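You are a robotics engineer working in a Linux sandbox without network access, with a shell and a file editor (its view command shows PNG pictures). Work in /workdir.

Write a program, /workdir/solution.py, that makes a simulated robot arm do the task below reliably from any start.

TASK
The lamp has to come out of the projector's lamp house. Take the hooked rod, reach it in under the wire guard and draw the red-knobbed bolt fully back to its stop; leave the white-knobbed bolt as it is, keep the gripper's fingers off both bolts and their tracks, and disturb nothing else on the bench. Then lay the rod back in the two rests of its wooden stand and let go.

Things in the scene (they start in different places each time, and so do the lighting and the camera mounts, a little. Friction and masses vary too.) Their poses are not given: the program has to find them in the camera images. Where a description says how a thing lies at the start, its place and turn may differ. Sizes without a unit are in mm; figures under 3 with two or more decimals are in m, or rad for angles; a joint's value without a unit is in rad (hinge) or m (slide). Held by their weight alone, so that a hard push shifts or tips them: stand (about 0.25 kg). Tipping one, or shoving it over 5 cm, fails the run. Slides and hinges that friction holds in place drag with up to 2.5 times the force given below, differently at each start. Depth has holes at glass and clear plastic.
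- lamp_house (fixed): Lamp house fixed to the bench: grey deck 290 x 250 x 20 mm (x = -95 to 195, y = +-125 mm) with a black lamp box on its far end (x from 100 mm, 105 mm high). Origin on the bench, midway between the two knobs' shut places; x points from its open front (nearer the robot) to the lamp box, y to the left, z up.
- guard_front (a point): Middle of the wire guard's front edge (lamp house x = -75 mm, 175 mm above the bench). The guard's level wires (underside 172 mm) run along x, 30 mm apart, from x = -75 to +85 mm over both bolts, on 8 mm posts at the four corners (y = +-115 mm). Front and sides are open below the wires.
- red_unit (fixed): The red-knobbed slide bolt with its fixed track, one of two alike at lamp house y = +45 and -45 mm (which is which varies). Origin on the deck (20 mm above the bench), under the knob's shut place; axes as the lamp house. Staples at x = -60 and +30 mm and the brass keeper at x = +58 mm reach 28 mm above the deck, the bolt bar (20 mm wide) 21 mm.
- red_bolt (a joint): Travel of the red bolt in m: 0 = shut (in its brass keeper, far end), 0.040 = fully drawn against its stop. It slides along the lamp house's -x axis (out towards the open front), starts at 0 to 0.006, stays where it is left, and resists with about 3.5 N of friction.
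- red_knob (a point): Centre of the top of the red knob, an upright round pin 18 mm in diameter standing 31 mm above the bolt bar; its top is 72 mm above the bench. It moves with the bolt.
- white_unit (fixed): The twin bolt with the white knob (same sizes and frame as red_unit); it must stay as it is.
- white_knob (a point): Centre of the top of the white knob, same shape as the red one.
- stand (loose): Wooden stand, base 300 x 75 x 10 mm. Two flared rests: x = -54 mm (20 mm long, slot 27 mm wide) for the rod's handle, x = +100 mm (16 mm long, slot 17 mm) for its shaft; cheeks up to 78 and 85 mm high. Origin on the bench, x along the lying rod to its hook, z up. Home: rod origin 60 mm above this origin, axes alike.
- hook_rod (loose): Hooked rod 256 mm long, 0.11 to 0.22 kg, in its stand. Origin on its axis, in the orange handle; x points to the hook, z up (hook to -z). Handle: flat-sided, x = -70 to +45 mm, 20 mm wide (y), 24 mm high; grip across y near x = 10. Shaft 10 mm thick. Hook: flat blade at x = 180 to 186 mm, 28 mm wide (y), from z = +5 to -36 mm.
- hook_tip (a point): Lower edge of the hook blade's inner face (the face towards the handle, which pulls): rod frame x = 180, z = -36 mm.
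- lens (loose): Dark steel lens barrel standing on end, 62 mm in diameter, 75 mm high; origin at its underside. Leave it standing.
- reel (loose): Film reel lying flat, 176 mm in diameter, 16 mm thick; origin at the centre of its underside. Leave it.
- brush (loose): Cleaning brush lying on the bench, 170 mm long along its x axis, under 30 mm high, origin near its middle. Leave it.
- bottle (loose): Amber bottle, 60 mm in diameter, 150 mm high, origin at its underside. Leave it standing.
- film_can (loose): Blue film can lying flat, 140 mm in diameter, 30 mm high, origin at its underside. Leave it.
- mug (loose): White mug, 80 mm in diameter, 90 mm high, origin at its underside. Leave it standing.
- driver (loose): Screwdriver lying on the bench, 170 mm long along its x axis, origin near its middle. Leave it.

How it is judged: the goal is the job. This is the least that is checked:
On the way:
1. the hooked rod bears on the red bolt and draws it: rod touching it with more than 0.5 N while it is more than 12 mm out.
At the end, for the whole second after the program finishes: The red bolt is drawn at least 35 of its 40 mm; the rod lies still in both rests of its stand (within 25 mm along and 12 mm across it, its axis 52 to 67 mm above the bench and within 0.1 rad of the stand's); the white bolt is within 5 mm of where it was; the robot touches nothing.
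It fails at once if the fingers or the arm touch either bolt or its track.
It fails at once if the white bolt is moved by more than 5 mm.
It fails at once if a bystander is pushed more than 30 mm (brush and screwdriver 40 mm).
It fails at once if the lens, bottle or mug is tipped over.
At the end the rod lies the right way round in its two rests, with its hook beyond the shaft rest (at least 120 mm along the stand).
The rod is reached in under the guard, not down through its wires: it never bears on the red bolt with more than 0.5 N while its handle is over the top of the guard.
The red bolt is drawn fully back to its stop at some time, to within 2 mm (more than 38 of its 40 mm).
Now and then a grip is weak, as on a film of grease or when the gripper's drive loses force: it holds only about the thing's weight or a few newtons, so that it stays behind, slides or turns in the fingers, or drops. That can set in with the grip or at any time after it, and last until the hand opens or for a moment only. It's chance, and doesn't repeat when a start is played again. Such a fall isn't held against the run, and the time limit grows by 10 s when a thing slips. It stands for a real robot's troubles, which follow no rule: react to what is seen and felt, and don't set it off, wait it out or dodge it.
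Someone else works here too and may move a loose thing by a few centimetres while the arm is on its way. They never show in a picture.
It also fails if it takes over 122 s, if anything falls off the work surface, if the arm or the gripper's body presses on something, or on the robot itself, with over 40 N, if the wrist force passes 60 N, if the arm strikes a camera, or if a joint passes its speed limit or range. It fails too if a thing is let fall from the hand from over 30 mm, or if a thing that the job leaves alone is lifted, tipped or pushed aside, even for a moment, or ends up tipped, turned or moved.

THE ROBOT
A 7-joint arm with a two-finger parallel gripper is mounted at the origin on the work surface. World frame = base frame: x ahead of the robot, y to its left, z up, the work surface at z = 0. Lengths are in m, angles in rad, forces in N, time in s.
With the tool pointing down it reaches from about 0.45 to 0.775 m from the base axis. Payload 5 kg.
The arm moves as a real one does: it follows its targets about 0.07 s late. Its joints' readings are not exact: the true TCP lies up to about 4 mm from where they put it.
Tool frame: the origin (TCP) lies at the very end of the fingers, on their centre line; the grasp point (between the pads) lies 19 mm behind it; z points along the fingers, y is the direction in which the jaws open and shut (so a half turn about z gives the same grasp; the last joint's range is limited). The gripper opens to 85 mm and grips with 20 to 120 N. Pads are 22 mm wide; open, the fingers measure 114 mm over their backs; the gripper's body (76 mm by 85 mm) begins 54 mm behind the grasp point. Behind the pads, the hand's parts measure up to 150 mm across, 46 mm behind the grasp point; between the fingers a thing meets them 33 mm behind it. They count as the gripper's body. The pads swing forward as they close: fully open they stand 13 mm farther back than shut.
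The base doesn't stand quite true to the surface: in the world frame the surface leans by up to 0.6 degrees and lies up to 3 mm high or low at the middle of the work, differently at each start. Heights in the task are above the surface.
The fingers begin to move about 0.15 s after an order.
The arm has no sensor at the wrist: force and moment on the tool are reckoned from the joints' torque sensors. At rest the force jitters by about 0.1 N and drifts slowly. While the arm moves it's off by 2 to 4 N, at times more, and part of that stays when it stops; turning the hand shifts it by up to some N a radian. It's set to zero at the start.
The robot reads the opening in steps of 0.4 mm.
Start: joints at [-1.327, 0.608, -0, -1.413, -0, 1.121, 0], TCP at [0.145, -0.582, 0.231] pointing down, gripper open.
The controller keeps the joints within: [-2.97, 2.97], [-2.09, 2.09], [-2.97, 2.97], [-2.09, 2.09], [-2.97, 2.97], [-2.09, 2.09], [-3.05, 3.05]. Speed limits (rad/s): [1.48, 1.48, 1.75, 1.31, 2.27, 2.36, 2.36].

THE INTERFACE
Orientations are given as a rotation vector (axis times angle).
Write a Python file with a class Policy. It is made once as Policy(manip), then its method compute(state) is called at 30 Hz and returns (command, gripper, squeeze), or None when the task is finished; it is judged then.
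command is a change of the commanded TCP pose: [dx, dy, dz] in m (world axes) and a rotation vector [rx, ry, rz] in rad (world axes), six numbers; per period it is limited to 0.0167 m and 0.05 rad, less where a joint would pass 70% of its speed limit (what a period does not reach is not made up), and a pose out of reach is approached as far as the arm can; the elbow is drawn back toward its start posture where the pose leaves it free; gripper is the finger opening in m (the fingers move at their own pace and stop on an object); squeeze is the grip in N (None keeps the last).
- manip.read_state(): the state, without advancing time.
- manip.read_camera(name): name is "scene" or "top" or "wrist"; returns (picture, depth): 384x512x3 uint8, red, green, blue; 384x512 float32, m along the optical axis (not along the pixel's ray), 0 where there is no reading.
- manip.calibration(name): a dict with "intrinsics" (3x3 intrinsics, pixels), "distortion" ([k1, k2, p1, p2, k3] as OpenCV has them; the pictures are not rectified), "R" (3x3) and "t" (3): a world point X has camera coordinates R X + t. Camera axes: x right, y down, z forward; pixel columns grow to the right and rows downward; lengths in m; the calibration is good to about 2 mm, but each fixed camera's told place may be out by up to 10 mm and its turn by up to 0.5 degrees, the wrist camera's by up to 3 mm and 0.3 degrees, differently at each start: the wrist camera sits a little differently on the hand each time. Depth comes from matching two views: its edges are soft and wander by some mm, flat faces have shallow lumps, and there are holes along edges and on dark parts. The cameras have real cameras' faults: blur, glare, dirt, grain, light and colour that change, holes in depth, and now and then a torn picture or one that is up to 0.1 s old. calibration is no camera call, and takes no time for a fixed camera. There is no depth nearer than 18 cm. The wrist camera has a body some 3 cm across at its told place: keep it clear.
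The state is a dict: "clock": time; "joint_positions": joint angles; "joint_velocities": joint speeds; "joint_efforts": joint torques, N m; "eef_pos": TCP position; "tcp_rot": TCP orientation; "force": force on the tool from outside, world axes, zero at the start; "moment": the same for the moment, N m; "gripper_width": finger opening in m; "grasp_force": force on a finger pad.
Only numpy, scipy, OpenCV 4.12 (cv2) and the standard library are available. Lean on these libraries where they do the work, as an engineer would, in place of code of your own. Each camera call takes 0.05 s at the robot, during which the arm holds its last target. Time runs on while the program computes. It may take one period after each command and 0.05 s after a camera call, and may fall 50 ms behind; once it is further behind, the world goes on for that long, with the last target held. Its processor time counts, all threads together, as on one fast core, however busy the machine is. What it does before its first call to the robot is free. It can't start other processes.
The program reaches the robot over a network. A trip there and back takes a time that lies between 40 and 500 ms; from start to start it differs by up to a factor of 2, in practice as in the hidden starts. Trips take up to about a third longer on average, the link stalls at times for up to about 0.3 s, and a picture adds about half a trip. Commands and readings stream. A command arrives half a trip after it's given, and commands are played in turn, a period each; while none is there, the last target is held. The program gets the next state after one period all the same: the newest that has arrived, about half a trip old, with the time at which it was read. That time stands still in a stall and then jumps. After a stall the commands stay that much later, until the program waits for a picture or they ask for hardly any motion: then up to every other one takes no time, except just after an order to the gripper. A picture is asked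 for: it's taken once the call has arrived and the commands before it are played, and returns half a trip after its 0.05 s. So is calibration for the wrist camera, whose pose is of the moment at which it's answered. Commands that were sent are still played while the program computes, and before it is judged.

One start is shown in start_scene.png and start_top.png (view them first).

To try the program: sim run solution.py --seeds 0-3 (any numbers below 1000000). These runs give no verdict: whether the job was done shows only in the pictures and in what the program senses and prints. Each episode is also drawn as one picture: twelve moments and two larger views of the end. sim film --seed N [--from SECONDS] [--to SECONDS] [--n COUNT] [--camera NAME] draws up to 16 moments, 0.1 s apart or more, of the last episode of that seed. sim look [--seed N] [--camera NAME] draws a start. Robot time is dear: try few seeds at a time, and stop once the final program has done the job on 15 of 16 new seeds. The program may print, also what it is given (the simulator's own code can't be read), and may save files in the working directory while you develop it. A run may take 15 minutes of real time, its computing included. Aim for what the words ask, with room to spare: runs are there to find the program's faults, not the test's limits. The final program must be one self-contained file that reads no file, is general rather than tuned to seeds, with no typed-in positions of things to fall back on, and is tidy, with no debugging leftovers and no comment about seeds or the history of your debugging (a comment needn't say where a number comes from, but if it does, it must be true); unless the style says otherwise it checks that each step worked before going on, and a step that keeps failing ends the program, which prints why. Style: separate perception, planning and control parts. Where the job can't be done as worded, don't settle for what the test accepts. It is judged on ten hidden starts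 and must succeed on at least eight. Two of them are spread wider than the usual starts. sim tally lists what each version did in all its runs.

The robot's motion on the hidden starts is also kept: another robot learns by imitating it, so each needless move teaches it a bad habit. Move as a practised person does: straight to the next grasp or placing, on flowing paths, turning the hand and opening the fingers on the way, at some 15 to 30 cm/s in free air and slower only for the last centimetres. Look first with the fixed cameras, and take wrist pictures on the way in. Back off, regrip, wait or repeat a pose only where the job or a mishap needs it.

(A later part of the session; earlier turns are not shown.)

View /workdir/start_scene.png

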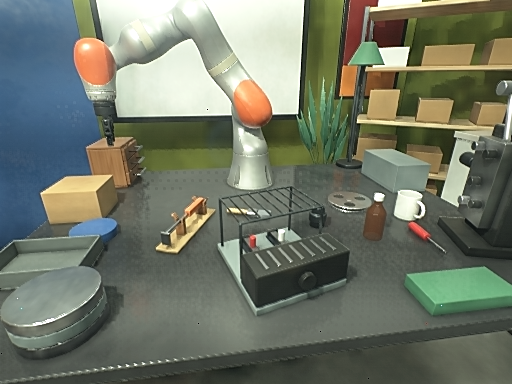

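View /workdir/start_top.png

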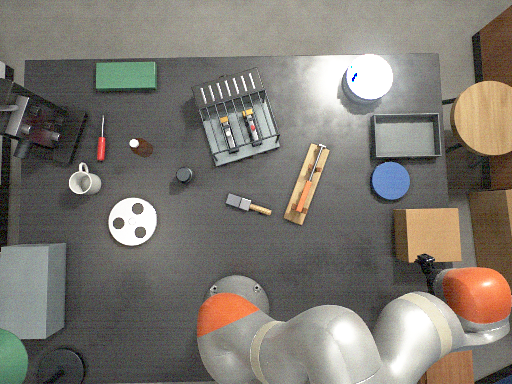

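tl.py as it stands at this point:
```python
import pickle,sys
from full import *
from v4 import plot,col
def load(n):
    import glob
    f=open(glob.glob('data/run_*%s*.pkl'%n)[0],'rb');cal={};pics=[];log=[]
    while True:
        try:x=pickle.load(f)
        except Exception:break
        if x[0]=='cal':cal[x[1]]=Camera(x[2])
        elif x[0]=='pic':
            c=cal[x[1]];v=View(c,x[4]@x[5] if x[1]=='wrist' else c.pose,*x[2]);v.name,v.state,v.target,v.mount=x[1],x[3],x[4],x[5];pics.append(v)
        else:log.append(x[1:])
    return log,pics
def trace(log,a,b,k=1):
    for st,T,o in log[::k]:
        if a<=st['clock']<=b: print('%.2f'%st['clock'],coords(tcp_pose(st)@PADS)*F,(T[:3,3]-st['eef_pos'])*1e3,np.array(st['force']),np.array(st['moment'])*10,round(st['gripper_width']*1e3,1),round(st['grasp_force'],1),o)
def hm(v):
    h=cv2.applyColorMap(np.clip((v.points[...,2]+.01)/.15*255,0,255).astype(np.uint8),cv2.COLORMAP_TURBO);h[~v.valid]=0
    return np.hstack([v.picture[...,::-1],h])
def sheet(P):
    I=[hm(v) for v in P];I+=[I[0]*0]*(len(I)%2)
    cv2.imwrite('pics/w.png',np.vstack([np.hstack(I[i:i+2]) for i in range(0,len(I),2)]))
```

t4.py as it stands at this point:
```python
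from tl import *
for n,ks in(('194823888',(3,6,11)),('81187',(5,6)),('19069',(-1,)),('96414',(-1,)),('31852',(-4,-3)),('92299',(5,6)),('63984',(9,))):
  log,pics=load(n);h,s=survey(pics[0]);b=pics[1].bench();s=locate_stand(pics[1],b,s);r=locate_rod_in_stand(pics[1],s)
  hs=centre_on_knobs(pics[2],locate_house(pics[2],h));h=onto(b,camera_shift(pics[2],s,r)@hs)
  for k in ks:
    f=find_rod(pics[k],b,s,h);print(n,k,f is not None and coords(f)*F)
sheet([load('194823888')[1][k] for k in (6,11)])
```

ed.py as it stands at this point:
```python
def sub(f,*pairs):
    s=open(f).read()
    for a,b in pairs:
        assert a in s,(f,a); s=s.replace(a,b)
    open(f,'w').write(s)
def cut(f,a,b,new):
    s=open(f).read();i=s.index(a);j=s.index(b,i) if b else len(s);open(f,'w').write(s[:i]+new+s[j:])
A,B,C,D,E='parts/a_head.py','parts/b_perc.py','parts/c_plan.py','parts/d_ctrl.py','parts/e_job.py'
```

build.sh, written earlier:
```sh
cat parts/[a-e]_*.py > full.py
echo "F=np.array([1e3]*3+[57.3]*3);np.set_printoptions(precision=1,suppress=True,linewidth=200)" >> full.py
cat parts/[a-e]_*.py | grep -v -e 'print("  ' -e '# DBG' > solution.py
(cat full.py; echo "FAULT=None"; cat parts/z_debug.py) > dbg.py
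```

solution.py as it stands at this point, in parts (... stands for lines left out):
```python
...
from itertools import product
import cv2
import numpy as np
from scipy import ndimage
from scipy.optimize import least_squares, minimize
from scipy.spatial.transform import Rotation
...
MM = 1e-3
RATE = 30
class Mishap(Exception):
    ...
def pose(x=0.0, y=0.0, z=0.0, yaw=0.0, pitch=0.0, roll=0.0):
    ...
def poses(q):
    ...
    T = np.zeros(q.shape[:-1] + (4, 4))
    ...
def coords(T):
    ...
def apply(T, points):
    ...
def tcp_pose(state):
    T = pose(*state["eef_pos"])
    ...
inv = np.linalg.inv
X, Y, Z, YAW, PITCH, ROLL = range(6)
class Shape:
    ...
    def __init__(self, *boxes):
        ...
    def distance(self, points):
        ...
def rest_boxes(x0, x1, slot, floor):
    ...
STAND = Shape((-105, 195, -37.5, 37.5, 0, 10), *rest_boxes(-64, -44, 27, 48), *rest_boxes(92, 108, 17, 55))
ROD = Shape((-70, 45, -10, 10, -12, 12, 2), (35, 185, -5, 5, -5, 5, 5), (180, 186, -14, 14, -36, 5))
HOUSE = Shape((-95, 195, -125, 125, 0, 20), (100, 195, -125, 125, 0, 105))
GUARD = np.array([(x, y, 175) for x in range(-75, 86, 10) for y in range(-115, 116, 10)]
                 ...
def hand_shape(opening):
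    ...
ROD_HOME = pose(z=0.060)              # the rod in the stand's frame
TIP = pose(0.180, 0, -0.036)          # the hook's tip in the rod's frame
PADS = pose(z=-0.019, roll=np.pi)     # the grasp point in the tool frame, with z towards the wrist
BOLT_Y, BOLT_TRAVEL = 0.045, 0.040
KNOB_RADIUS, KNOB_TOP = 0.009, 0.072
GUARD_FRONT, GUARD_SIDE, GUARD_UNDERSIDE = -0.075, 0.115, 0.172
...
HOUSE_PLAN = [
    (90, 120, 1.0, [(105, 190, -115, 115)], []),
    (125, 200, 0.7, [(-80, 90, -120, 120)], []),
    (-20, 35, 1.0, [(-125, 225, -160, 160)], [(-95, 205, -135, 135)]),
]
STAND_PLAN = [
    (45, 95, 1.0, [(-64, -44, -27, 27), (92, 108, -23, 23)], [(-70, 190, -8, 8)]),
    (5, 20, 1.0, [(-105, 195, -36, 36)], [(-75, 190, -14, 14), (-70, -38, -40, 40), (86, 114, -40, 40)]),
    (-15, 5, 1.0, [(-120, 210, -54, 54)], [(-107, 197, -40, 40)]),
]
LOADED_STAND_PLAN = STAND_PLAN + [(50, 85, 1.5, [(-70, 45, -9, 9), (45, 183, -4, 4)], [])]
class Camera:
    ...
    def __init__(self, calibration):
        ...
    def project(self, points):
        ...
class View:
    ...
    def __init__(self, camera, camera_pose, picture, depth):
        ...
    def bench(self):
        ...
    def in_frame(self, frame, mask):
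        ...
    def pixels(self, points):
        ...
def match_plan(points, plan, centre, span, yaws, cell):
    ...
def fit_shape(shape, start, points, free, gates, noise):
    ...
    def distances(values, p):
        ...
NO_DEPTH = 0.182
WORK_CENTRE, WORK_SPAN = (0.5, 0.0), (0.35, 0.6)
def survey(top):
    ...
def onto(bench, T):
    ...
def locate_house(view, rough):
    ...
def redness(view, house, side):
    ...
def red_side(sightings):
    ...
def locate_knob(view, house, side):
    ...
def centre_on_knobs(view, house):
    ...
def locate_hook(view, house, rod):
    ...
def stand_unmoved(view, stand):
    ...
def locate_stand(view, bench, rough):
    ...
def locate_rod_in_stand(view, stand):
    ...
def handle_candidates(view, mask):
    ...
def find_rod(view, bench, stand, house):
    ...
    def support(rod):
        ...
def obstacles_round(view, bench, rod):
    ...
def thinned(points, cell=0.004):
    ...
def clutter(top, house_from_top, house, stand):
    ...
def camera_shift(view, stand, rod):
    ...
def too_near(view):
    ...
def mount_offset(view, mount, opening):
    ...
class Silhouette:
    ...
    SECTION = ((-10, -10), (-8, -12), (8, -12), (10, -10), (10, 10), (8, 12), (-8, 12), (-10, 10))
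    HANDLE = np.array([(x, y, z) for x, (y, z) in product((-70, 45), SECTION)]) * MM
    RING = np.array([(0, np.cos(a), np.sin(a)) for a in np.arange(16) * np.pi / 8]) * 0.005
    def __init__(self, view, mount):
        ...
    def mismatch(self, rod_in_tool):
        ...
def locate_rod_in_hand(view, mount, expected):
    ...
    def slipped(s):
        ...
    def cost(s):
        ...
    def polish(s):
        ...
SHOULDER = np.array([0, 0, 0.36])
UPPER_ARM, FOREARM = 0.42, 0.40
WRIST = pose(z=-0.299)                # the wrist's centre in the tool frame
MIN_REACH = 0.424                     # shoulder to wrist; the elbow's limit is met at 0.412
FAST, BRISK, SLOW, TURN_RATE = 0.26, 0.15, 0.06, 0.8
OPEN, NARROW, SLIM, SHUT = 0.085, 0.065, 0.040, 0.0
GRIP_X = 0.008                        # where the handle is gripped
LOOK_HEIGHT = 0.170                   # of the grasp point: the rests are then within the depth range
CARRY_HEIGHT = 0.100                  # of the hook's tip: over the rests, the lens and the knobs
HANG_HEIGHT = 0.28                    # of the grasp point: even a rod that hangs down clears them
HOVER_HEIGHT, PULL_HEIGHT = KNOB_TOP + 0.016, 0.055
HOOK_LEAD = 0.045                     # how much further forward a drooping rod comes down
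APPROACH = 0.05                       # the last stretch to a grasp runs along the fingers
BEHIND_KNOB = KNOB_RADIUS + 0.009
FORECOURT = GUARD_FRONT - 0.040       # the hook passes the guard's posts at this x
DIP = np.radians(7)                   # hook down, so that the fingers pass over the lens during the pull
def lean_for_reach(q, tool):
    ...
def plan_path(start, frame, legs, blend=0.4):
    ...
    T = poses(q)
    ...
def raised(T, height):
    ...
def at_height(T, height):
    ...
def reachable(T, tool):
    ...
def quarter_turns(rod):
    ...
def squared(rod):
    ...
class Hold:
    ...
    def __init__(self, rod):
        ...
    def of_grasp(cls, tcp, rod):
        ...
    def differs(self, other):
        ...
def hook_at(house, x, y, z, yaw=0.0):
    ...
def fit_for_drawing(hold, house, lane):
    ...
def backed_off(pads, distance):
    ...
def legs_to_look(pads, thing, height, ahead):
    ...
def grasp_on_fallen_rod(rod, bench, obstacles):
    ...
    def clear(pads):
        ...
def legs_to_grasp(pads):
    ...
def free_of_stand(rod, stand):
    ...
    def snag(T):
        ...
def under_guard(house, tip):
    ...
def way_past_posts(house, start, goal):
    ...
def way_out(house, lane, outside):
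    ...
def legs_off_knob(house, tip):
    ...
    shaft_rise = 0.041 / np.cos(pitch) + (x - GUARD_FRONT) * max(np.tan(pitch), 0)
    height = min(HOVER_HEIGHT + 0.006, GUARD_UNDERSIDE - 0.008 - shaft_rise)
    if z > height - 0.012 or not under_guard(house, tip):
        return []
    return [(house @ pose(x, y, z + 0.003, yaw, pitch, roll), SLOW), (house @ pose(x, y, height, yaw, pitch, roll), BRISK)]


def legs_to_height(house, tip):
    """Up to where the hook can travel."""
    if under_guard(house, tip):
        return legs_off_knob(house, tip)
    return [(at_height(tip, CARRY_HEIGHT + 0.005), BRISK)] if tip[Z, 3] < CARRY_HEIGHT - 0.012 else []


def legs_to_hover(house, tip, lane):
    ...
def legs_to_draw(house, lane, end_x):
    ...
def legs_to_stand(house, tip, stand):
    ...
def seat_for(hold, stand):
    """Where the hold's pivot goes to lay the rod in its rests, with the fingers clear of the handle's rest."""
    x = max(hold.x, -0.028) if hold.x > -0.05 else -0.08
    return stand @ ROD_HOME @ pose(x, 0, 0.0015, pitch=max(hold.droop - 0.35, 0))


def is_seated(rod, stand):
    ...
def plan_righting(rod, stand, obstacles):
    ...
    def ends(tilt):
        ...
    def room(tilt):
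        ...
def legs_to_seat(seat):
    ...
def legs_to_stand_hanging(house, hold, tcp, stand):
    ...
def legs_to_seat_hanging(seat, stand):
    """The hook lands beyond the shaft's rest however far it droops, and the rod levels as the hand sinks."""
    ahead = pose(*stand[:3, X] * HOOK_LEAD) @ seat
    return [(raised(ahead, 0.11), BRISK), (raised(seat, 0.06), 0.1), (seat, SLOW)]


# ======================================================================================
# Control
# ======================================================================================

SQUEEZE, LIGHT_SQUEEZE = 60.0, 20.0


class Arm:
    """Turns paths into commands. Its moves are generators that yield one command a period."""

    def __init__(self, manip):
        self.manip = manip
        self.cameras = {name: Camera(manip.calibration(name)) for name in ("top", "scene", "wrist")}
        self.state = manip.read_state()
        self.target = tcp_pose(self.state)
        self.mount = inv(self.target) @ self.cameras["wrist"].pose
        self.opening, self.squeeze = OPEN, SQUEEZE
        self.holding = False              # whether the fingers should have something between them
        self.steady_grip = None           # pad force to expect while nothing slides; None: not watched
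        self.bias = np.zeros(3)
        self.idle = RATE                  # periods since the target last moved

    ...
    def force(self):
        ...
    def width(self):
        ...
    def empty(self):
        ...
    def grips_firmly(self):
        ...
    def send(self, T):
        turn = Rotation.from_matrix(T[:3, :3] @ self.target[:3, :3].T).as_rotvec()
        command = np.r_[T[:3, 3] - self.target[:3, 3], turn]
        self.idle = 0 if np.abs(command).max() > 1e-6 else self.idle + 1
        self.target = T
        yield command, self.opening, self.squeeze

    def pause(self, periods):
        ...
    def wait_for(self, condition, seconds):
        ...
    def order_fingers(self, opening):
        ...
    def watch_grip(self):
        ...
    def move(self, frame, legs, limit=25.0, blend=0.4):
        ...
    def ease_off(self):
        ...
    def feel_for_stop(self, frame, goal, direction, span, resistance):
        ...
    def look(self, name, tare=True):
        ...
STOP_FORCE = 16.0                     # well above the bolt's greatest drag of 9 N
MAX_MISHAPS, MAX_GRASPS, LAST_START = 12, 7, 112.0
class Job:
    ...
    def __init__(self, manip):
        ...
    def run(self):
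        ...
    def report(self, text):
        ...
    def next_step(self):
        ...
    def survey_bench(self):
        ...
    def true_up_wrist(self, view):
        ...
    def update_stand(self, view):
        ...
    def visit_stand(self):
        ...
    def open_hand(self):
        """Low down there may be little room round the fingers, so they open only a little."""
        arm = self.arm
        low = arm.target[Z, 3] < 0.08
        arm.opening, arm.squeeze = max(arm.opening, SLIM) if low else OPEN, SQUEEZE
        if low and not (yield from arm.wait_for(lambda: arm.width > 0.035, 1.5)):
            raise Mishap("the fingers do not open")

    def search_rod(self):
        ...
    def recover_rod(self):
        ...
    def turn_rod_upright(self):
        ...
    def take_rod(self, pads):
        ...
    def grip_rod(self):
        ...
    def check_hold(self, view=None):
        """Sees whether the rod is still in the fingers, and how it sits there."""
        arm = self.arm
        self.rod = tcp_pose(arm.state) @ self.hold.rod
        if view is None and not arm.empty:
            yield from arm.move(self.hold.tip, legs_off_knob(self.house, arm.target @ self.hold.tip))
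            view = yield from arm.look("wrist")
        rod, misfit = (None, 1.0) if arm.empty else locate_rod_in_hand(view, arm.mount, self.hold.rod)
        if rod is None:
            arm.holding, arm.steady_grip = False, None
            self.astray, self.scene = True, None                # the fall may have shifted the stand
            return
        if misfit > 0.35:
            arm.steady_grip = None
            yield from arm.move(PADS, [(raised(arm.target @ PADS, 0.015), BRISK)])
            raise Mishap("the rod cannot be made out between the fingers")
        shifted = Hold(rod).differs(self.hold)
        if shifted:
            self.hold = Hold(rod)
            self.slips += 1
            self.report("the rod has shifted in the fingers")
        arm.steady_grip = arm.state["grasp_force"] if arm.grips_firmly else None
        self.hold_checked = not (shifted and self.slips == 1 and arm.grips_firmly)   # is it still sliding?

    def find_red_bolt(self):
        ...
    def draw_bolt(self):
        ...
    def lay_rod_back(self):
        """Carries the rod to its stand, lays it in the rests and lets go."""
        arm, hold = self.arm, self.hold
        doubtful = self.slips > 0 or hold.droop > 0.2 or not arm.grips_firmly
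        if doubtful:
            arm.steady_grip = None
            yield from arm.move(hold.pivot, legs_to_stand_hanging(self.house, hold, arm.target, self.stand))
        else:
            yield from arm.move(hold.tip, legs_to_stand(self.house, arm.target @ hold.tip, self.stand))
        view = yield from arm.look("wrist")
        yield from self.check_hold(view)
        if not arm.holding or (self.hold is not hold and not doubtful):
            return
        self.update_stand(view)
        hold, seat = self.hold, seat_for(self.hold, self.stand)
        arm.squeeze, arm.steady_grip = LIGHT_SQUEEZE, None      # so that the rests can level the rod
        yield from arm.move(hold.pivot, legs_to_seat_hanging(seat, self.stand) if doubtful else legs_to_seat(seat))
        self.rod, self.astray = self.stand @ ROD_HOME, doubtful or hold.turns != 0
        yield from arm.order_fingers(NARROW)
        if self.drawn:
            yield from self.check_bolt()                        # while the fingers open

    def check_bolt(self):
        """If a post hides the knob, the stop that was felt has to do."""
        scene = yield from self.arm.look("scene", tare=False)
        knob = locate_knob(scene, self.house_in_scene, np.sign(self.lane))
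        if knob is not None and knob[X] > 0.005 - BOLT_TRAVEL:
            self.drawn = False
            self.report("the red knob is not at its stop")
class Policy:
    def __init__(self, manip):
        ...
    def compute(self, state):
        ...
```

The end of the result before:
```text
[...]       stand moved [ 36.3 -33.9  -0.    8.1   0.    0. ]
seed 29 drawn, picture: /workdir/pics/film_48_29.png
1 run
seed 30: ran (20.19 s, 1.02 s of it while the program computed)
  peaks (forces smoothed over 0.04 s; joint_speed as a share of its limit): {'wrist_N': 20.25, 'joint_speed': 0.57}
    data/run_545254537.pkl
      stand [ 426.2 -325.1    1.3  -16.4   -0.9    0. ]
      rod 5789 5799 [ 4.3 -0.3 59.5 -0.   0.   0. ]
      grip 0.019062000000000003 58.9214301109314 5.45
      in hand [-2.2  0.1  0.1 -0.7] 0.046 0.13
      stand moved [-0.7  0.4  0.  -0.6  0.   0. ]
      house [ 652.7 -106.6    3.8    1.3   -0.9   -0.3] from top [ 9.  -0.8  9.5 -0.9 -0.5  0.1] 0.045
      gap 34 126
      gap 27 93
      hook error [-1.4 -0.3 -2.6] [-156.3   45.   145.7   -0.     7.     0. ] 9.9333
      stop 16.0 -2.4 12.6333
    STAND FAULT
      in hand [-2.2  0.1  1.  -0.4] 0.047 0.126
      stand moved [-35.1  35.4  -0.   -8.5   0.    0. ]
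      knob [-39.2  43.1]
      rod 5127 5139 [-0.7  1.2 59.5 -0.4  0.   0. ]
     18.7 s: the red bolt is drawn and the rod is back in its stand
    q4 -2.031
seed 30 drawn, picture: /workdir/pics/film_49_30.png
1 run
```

```bash
cd /workdir; cat > t4.py <<'E'
from tl import *
log,pics=load('525382985');trace(log,15.3,17,3);print([(p.name,p.state['clock']) for p in pics])
h,s=survey(pics[0]);b=pics[1].bench();s=locate_stand(pics[1],b,s);print(coords(s)*F)
s2=locate_stand(pics[-1],b,s@pose(-.03,.04,0,-.15));print(coords(s2)*F,coords(inv(s)@s2)*F)
sheet([pics[1],pics[-1]])
E
python3 t4.py
```

View /workdir/pics/film_48_29.png

View /workdir/pics/w.png

```text
15.51 [ 450.6 -215.   175.8  -28.6   -0.5   -0.3] [ 0.2 -0.1 -3.9] [-5.3  2.8 -2.1] [-0.7 -1.7  0.7] 19.1 58.6 0.0
15.61 [ 450.6 -215.   175.8  -28.6   -0.5   -0.3] [  0.7  -0.2 -18.9] [-5.6  2.7 -2.3] [-0.7 -1.7  0.7] 19.1 58.6 0.0
15.71 [ 450.7 -215.   175.8  -28.6   -0.5   -0.3] [  1.3  -0.4 -42.2] [-5.8  2.8 -2.1] [-0.6 -1.7  0.6] 19.1 58.6 0.0
15.78 [ 450.8 -215.1  175.2  -28.6   -0.5   -0.3] [  1.7  -0.4 -62.5] [-5.4  2.3 -1. ] [-0.4 -1.4  0.4] 19.1 58.6 0.0
15.89 [ 451.2 -215.2  166.1  -28.6   -0.5   -0.3] [  1.3  -0.3 -69.7] [-5.4  2.2  1.6] [-0.4 -2.8  1. ] 19.1 58.6 0.0
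16.02 [ 451.9 -215.4  141.   -28.8   -0.5   -0.3] [  0.6  -0.1 -57. ] [-3.5  1.8 -7.1] [-2.2 -4.9  0.5] 19.8 21.7 0.0
16.08 [ 452.1 -215.4  128.4  -28.9   -0.5   -0.3] [  0.4  -0.1 -52.9] [-5.   1.3 -0.7] [-0.7 -2.8 -0.4] 19.8 21.7 0.0
16.20 [ 452.4 -215.4  106.3  -29.    -0.5   -0.3] [  0.2  -0.1 -36. ] [-5.7  2.6 -3.7] [-0.8 -1.5  1.1] 19.8 21.7 0.0
16.31 [ 452.4 -215.4   90.3  -29.    -0.5   -0.3] [  0.1  -0.1 -22.5] [-3.9  3.  -1.9] [-1.4 -2.   1.7] 19.8 21.7 0.0
16.40 [ 452.4 -215.5   80.5  -29.    -0.5   -0.3] [  0.1  -0.  -13.1] [-5.2  3.8  0.2] [-3.  -5.   1.7] 19.8 22.2 0.0
16.51 [ 452.5 -215.5   73.4  -29.    -0.5   -0.3] [ 0.   0.  -5.9] [-4.   5.1  2.9] [-3.7 -4.6  3.1] 19.8 22.2 0.065
[('top', 0.5917), ('wrist', 3.8417), ('scene', 5.625), ('wrist', 7.275), ('scene', 10.175), ('wrist', 15.2417)]
  stand score 0.64 7728
[ 444.1 -213.9    5.9  -28.6   -0.5   -0.3]
  stand score 0.33 7434
[ 445.8 -212.2    5.9  -29.    -0.5   -0.3] [ 0.7  2.3  0.  -0.4  0.   0. ]
```

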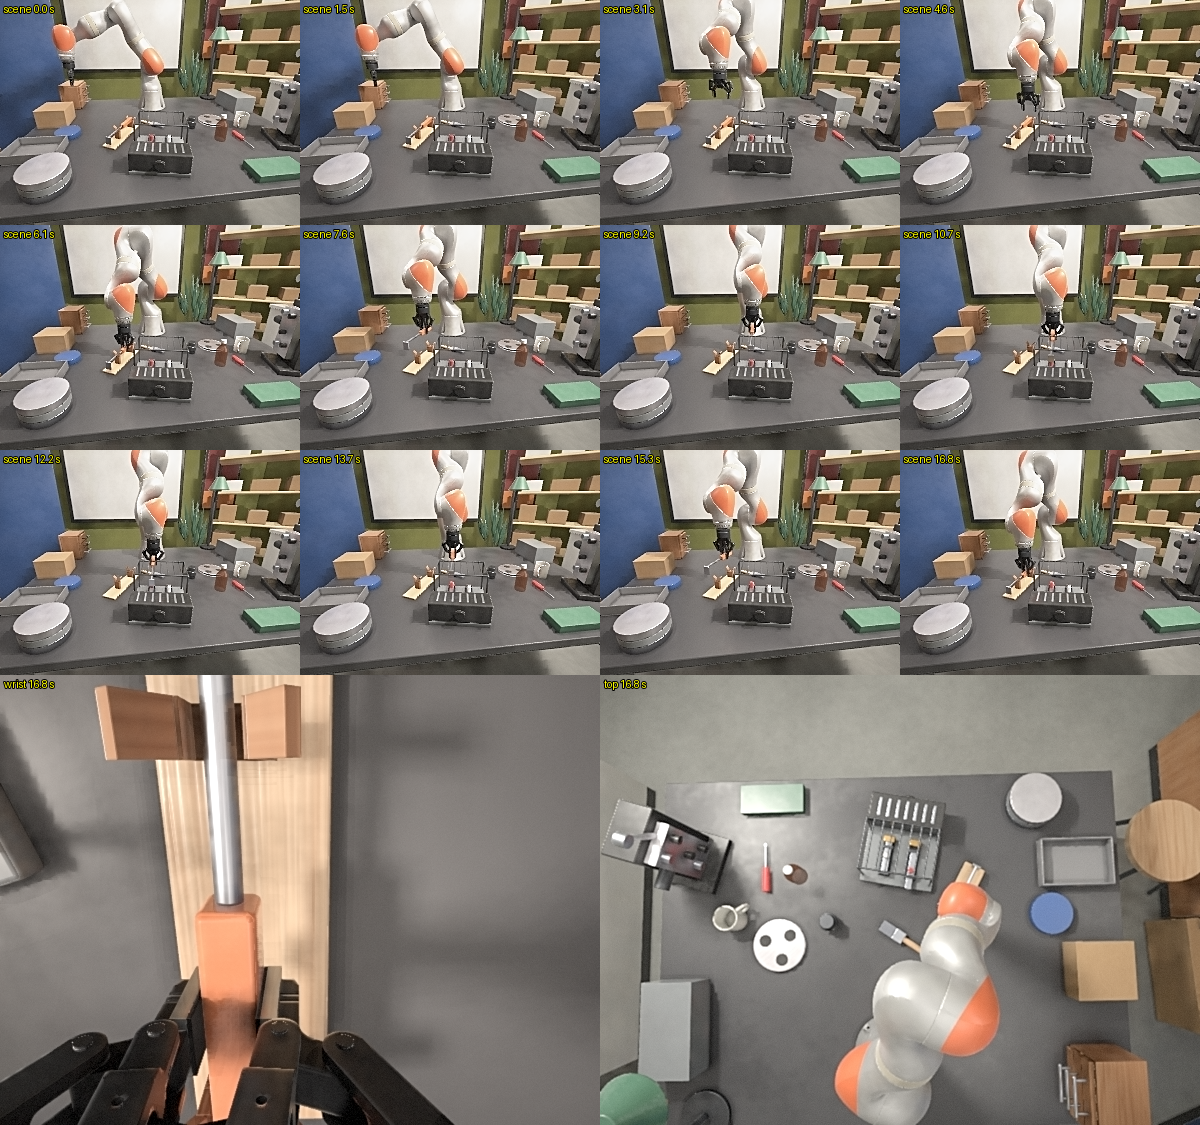

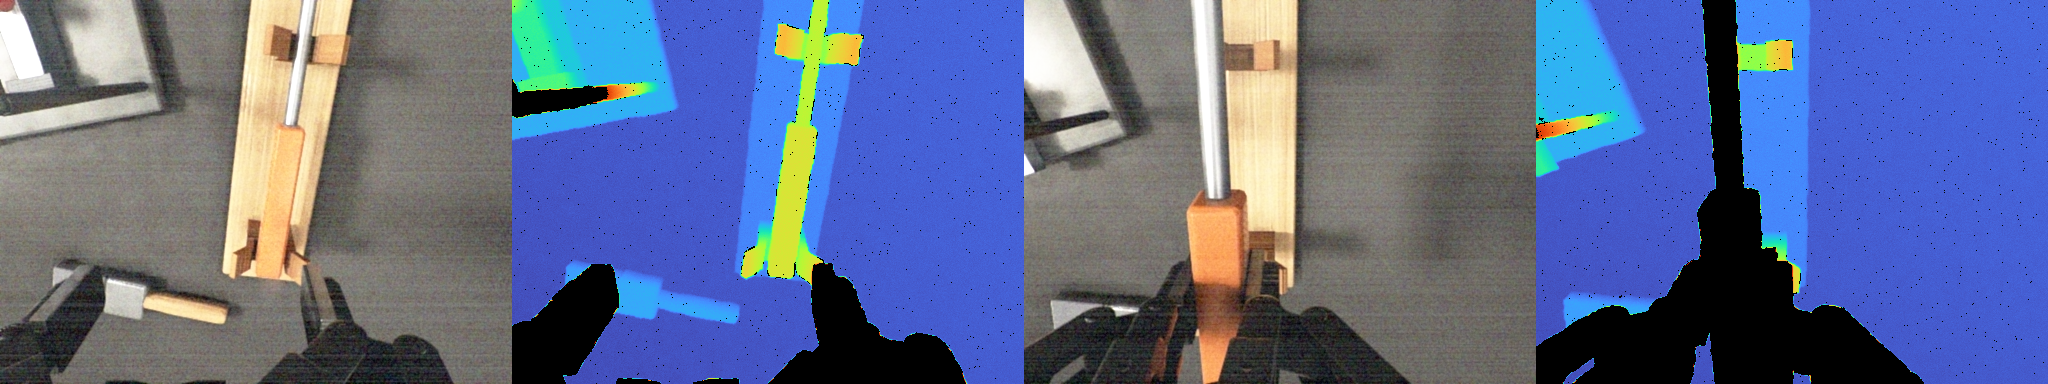

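```bash
cd /workdir; cat > t4.py <<'E'
from tl import *
import glob
log,pics=load('525382985');trace(log,15.8,17,1)
for n in('545254537','446193074','400164834','9932207528','9801397748'):
    log,_=load(n);g=np.array([(s['clock'],s['grasp_force'],s['gripper_width']*1e3,s['force'][2]) for s,T,o in log])
    i=np.flatnonzero((g[:-1,1]>50)&(g[1:,1]<50))[-1];print(n,g[i-1:i+6,1],g[i-1:i+6,2],'fz',g[i:i+40:2,3])
E
python3 t4.py; sim film --seed 29 --from 15.6 --to 16.8 --n 12 --camera wrist
```

View /workdir/pics/part_4_29.png

```text
15.81 [ 450.9 -215.1  174.   -28.6   -0.5   -0.3] [  1.6  -0.4 -67.2] [-5.6  1.7 -0.5] [-0.2 -1.7 -0.2] 19.1 58.6 0.0
15.84 [ 451.  -215.1  171.8  -28.6   -0.5   -0.3] [  1.5  -0.4 -70.4] [-6.4  1.6  0.2] [-0.  -1.7 -0.3] 19.1 58.6 0.0
15.89 [ 451.2 -215.2  166.1  -28.6   -0.5   -0.3] [  1.3  -0.3 -69.7] [-5.4  2.2  1.6] [-0.4 -2.8  1. ] 19.1 58.6 0.0
15.93 [ 451.4 -215.3  160.7  -28.7   -0.5   -0.3] [  1.1  -0.2 -68.8] [-4.8  1.4  2. ] [-1.  -2.9  0.1] 19.4 32.8 0.0
15.98 [ 451.8 -215.4  148.5  -28.8   -0.5   -0.3] [  0.7  -0.1 -60.9] [-3.7  1.6  0.1] [-0.9 -2.3  0.4] 19.8 18.9 0.0
16.02 [ 451.9 -215.4  141.   -28.8   -0.5   -0.3] [  0.6  -0.1 -57. ] [-3.5  1.8 -7.1] [-2.2 -4.9  0.5] 19.8 21.7 0.0
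16.02 [ 451.9 -215.4  141.   -28.8   -0.5   -0.3] [  0.6  -0.1 -60.3] [-3.5  1.8 -7.1] [-2.2 -4.9  0.5] 19.8 21.7 0.0
16.05 [ 451.8 -215.3  134.7  -28.9   -0.5   -0.3] [  0.7  -0.2 -56.8] [-6.1  2.2 -0.2] [-1.5 -3.6  0.3] 19.8 21.7 0.0
16.08 [ 452.1 -215.4  128.4  -28.9   -0.5   -0.3] [  0.4  -0.1 -52.9] [-5.   1.3 -0.7] [-0.7 -2.8 -0.4] 19.8 21.7 0.0
16.13 [ 452.3 -215.4  118.5  -29.    -0.5   -0.3] [  0.2  -0.1 -44.9] [-4.   2.1 -2.3] [-0.7 -1.4  0.8] 19.8 21.7 0.0
16.17 [ 452.4 -215.4  112.2  -29.    -0.5   -0.3] [  0.2  -0.1 -40.4] [-5.5  3.3 -2.5] [-1.4 -2.5  1.4] 19.8 21.7 0.0
16.20 [ 452.4 -215.4  106.3  -29.    -0.5   -0.3] [  0.2  -0.1 -36. ] [-5.7  2.6 -3.7] [-0.8 -1.5  1.1] 19.8 21.7 0.0
16.23 [ 452.4 -215.4  101.   -29.    -0.5   -0.3] [  0.1  -0.1 -31.8] [-4.9  3.4 -2.5] [-1.3 -1.9  1.5] 19.8 21.7 0.0
16.27 [ 452.4 -215.5   96.   -29.    -0.5   -0.3] [  0.1  -0.  -27.6] [-3.6  3.4 -1.9] [-1.4 -1.9  1.7] 19.8 21.7 0.0
16.31 [ 452.4 -215.4   90.3  -29.    -0.5   -0.3] [  0.1  -0.1 -22.5] [-3.9  3.  -1.9] [-1.4 -2.   1.7] 19.8 21.7 0.0
16.34 [ 452.4 -215.4   86.3  -29.    -0.5   -0.3] [  0.2  -0.1 -18.8] [-4.8  3.  -2.5] [-1.1 -1.6  1.2] 19.8 21.7 0.0
16.37 [ 452.3 -215.4   83.6  -29.    -0.5   -0.3] [  0.2  -0.1 -16.1] [-4.1  2.8 -2.2] [-1.  -1.6  1.2] 19.8 21.7 0.0
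16.40 [ 452.4 -215.5   80.5  -29.    -0.5   -0.3] [  0.1  -0.  -13.1] [-5.2  3.8  0.2] [-3.  -5.   1.7] 19.8 22.2 0.0
16.43 [ 452.5 -215.5   78.1  -29.    -0.5   -0.3] [  0.1  -0.  -10.7] [-6.1  3.6  2.8] [-3.1 -5.8  1.5] 19.8 22.2 0.065
16.48 [ 452.5 -215.5   75.4  -29.    -0.5   -0.3] [-0.   0.  -7.9] [-4.4  4.9  3.1] [-3.7 -5.2  2.9] 19.8 22.2 0.065
16.51 [ 452.5 -215.5   73.4  -29.    -0.5   -0.3] [ 0.   0.  -5.9] [-4.   5.1  2.9] [-3.7 -4.6  3.1] 19.8 22.2 0.065
545254537 [58.8 58.8  0.   0.   0.   0.   0. ] [19.1 19.1 41.3 46.2 51.2 51.2 53.7] fz [-2.   0.6  0.7  0.9  0.7  0.6  0.7 -0.8 -1.9 -1.3 -2.6 -2.7 -1.4 -1.5 -0.3 -0.6]
446193074 [59.1 59.1  0.   0.   0.   0.   0. ] [19.1 19.1 44.8 49.8 54.7 59.7 64.2] fz [-0.   0.9  0.7  0.7  1.1  0.7  0.9 -1.6 -4.5 -3.2 -1.9 -0.  -0.9 -0.7  0.3]
400164834 [58.7 58.7  0.   0.   0.   0.   0. ] [19.1 19.1 54.7 59.7 59.7 63.9 65. ] fz [ 0.3  2.   2.3  2.   2.2  2.   2.   0.6  1.7  0.5  1.6 -3.1 -0.8 -0.3  1.6]
9932207528 [58.7 58.7  0.   0.   0.   0.   0. ] [19.1 19.1 41.3 48.7 53.7 57.2 62.1] fz [-1.8  0.7  0.5  0.7  0.7  0.6 -0.7 -1.7 -3.5 -3.1 -1.8 -1.2 -2.7 -1.6 -3.9]
9801397748 [58.8 58.8  0.   0.   0.   0.   0. ] [19.1 19.1 37.4 42.4 58.2 63.2 63.9] fz [-3.3 -0.7 -0.7 -0.4 -0.5 -0.8 -0.8 -0.9 -0.2 -1.6 -2.7 -2.3 -3.7 -2.  -2.  -2.4]
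picture: /workdir/pics/part_4_29.png
```

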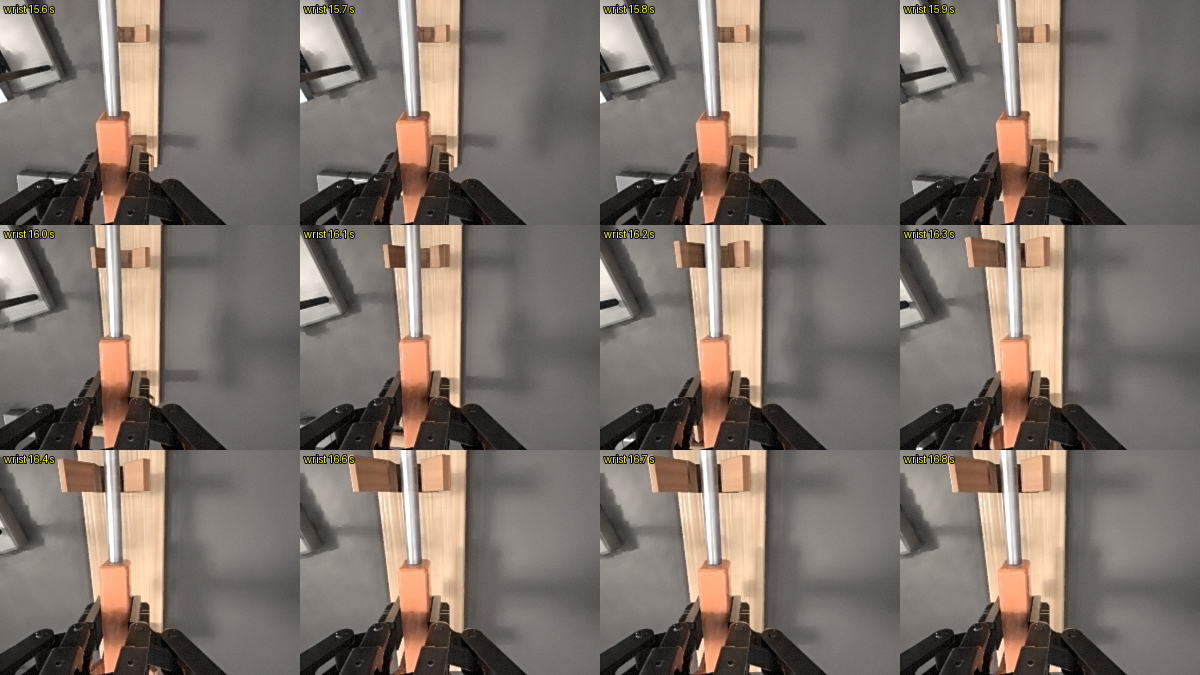

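```bash
cd /workdir; cat > t4.py <<'E'
from tl import *
log,pics=load('446193074');print([(i,p.name,p.state['clock']) for i,p in enumerate(pics)][:12]);trace(log,16.1,18.6,4);sheet(pics[5:11])
E
python3 t4.py
```

View /workdir/pics/w.png

```text
[(0, 'top', 0.6417), (1, 'wrist', 3.2333), (2, 'scene', 5.05), (3, 'wrist', 6.6667), (4, 'scene', 10.25), (5, 'wrist', 13.6917), (6, 'wrist', 17.4917), (7, 'wrist', 20.4083), (8, 'wrist', 24.25), (9, 'wrist', 25.4917), (10, 'wrist', 29.775), (11, 'wrist', 35.0917)]
16.17 [516.7 111.3  36.5 -37.  -18.2   1.1] [0. 0. 0.] [-0.3  1.6 -0.3] [-0.3  2.2 -0.4] 31.8 0.0 0.0
16.26 [516.8 111.3  36.6 -37.  -18.2   1.1] [-0.1 -0.   0.1] [-0.5  1.2  4.1] [-3.2  1.1 -0.3] 23.3 58.6 0.0
16.42 [516.9 111.3  36.6 -37.  -18.2   1.1] [-0.1 -0.   4.2] [-0.2  1.7  2.8] [-1.8  1.2 -0.7] 23.3 59.0 0.0
16.56 [516.7 111.3  36.5 -37.  -18.2   1.1] [ 0.  -0.  19.1] [0.2 1.7 0.3] [-1.1  1.9 -0.3] 23.7 14.2 0.0
16.68 [516.8 111.2  36.6 -37.  -18.2   1.1] [-0.   0.  33.9] [-0.   1.5 -1.3] [-0.1  3.4 -0.4] 23.7 13.3 0.0
16.84 [516.6 111.3  41.3 -37.  -18.2   1.1] [ 0.2  0.  33.1] [ 0.1  1.9 -2.8] [-0.4  3.5 -0.2] 23.7 11.4 0.0
16.98 [516.6 111.2  57.  -37.  -18.2   1.1] [ 0.1  0.1 17.4] [-2.3  0.9 -1.2] [ 0.9  0.3 -2. ] 23.7 9.7 0.0
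17.62 [516.7 111.3  74.4 -37.  -18.2   1.1] [-0. -0.  0.] [0.1 2.5 0.1] [-1.8  3.1 -0.1] 0.0 0.0 0.04
17.76 [516.7 111.3  74.4 -37.  -18.2   1.1] [0. 0. 0.] [-0.2  2.5  0. ] [-1.8  3.  -0.1] 0.0 0.0 0.04
17.87 [516.7 111.3  74.4 -37.  -18.2   1.1] [ 0. -0.  0.] [-0.1  2.6 -0. ] [-1.9  2.9 -0.2] 0.0 0.0 0.04
17.98 [516.7 111.3  74.4 -37.  -18.2   1.1] [-0. -0.  0.] [-0.2  2.8  0.5] [-1.9  2.8 -0.2] 6.0 0.0 0.04
18.15 [516.7 111.3  74.4 -37.  -18.2   1.1] [0. 0. 0.] [-0.   2.4  0.4] [-1.9  3.  -0.1] 32.1 0.0 0.04
18.27 [516.7 111.3  74.4 -37.  -18.2   1.1] [-0.8  0.5  2.9] [-0.2  2.5  0.2] [-1.7  3.  -0.1] 39.9 0.0 0.04
18.42 [516.7 111.3  74.4 -37.  -18.2   1.1] [-5.3  3.5 19.4] [-0.1  2.4  0.2] [-2.  3. -0.] 39.9 0.0 0.04
18.53 [516.7 111.3  74.5 -37.  -18.2   1.1] [-11.    7.3  45.8] [ 0.   2.7 -0.1] [-2.   3.1 -0.2] 39.9 0.0 0.04
```

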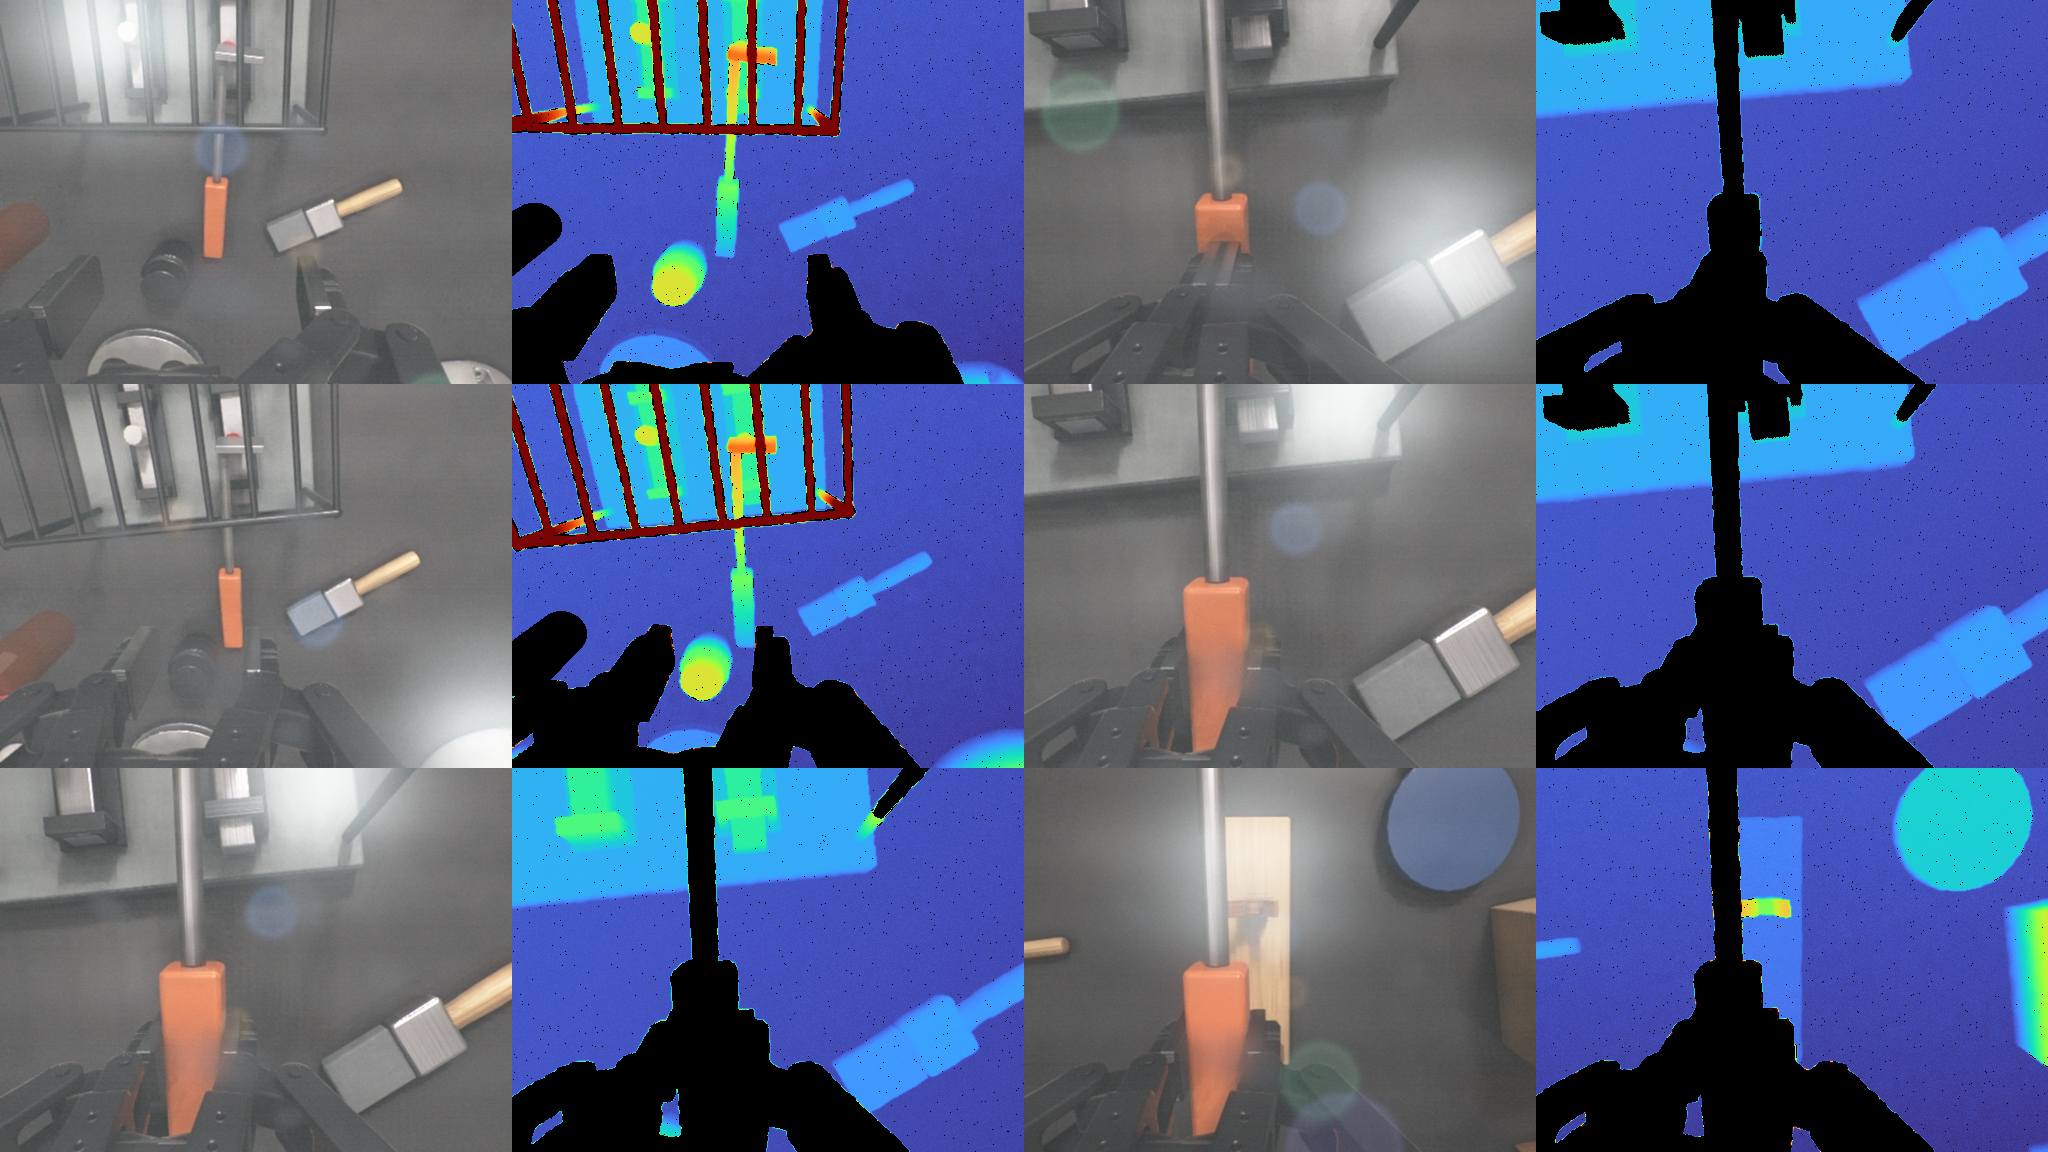

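```bash
cd /workdir; python3 - <<'E'
from ed import *
sub(D,("SQUEEZE, LIGHT_SQUEEZE = 60.0, 20.0","SQUEEZE = 60.0"),("        self.opening, self.squeeze = OPEN, SQUEEZE\n","        self.opening = OPEN\n"),("self.opening, self.squeeze\n","self.opening, SQUEEZE\n"))
sub(C,("pose(x, 0, 0.0015, pitch","pose(x, 0, 0.002, pitch"),("(raised(seat, 0.06), 0.1), (seat, SLOW)]","(raised(seat, 0.06), 0.1), (raised(seat, 0.005), SLOW)]"))
cut(E,"        hold, seat = self.hold, seat_for","        if self.drawn:\n            yield from self.check_bolt",'''        hold, seat = self.hold, seat_for(self.hold, self.stand)
        try:
            if doubtful:
                arm.steady_grip = None    # the rests are meant to turn the rod level in the fingers
                yield from arm.move(hold.pivot, legs_to_seat_hanging(seat, self.stand), limit=35)
                yield from arm.feel_for_stop(hold.pivot, seat, -self.stand[:3, Z], np.inf, STOP_FORCE)
            else:
                yield from arm.move(hold.pivot, legs_to_seat(seat))
        except Mishap as mishap:
            if (inv(seat) @ arm.target @ hold.pivot)[Z, 3] > 0.015:
                raise
            self.report(f"{mishap}, but the rod is between its rests")
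        self.rod, self.astray = self.stand @ ROD_HOME, doubtful or hold.turns != 0
        yield from arm.order_fingers(NARROW)
''')
sub(E,("        arm.opening, arm.squeeze = max(arm.opening, SLIM) if low else OPEN, SQUEEZE\n","        arm.opening = max(arm.opening, SLIM) if low else OPEN\n"),
("            yield from arm.move(self.hold.tip, legs_off_knob(self.house, arm.target @ self.hold.tip))\n","            yield from arm.move(self.hold.tip, legs_to_see_hold(self.house, self.hold, arm.target))\n"),
("            arm.holding, arm.steady_grip = False, None\n","            self.report(\"the fingers are empty\")\n            arm.holding, arm.steady_grip = False, None\n"))
sub(C,("def legs_to_height(",'''def legs_to_see_hold(house, hold, tcp):
    """Up, if need be, until nothing but the rod is close to the wrist camera."""
    tip, lack = tcp @ hold.tip, LOOK_HEIGHT - (tcp @ PADS)[Z, 3]
    if under_guard(house, tip):
        return legs_off_knob(house, tip)
    return [(raised(tip, lack), BRISK)] if lack > 0.025 else []


def legs_to_height('''))
E
sh build.sh; cat > t5.py <<'E'
from solution import *
import solution as S
for r in (.44,.42,.40,.38,.36):
    rod=pose(r*np.cos(.7),-r*np.sin(.7),.06,-.3);pads=reachable(rod@pose(GRIP_X),inv(PADS));h=Hold.of_grasp(pads@inv(PADS),rod)
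    out=[]
    for hr in(.5,.54,.6,.75):
        house=pose(hr);g=[]
        for z in(HOVER_HEIGHT,PULL_HEIGHT):
            tcp=reachable(hook_at(house,BEHIND_KNOB,.045,z),inv(h.tip))@inv(h.tip);g.append(hand_shape(.02).distance(apply(inv(tcp)@house,GUARD)).min()*1e3)
        out.append((hr,round(min(g)),fit_for_drawing(h,house,.045)))
    print(r,round(np.degrees(h.droop),1),out)
E
python3 t5.py
```

```text
0.44 0.0 [(0.5, 17, True), (0.54, 27, True), (0.6, 27, True), (0.75, 27, True)]
0.42 0.0 [(0.5, 17, True), (0.54, 27, True), (0.6, 27, True), (0.75, 27, True)]
0.4 -3.6 [(0.5, 17, True), (0.54, 22, True), (0.6, 22, True), (0.75, 22, True)]
0.38 -7.9 [(0.5, 16, True), (0.54, 16, True), (0.6, 16, True), (0.75, 16, True)]
0.36 -12.3 [(0.5, 6, False), (0.54, 6, False), (0.6, 6, False), (0.75, 6, False)]
```

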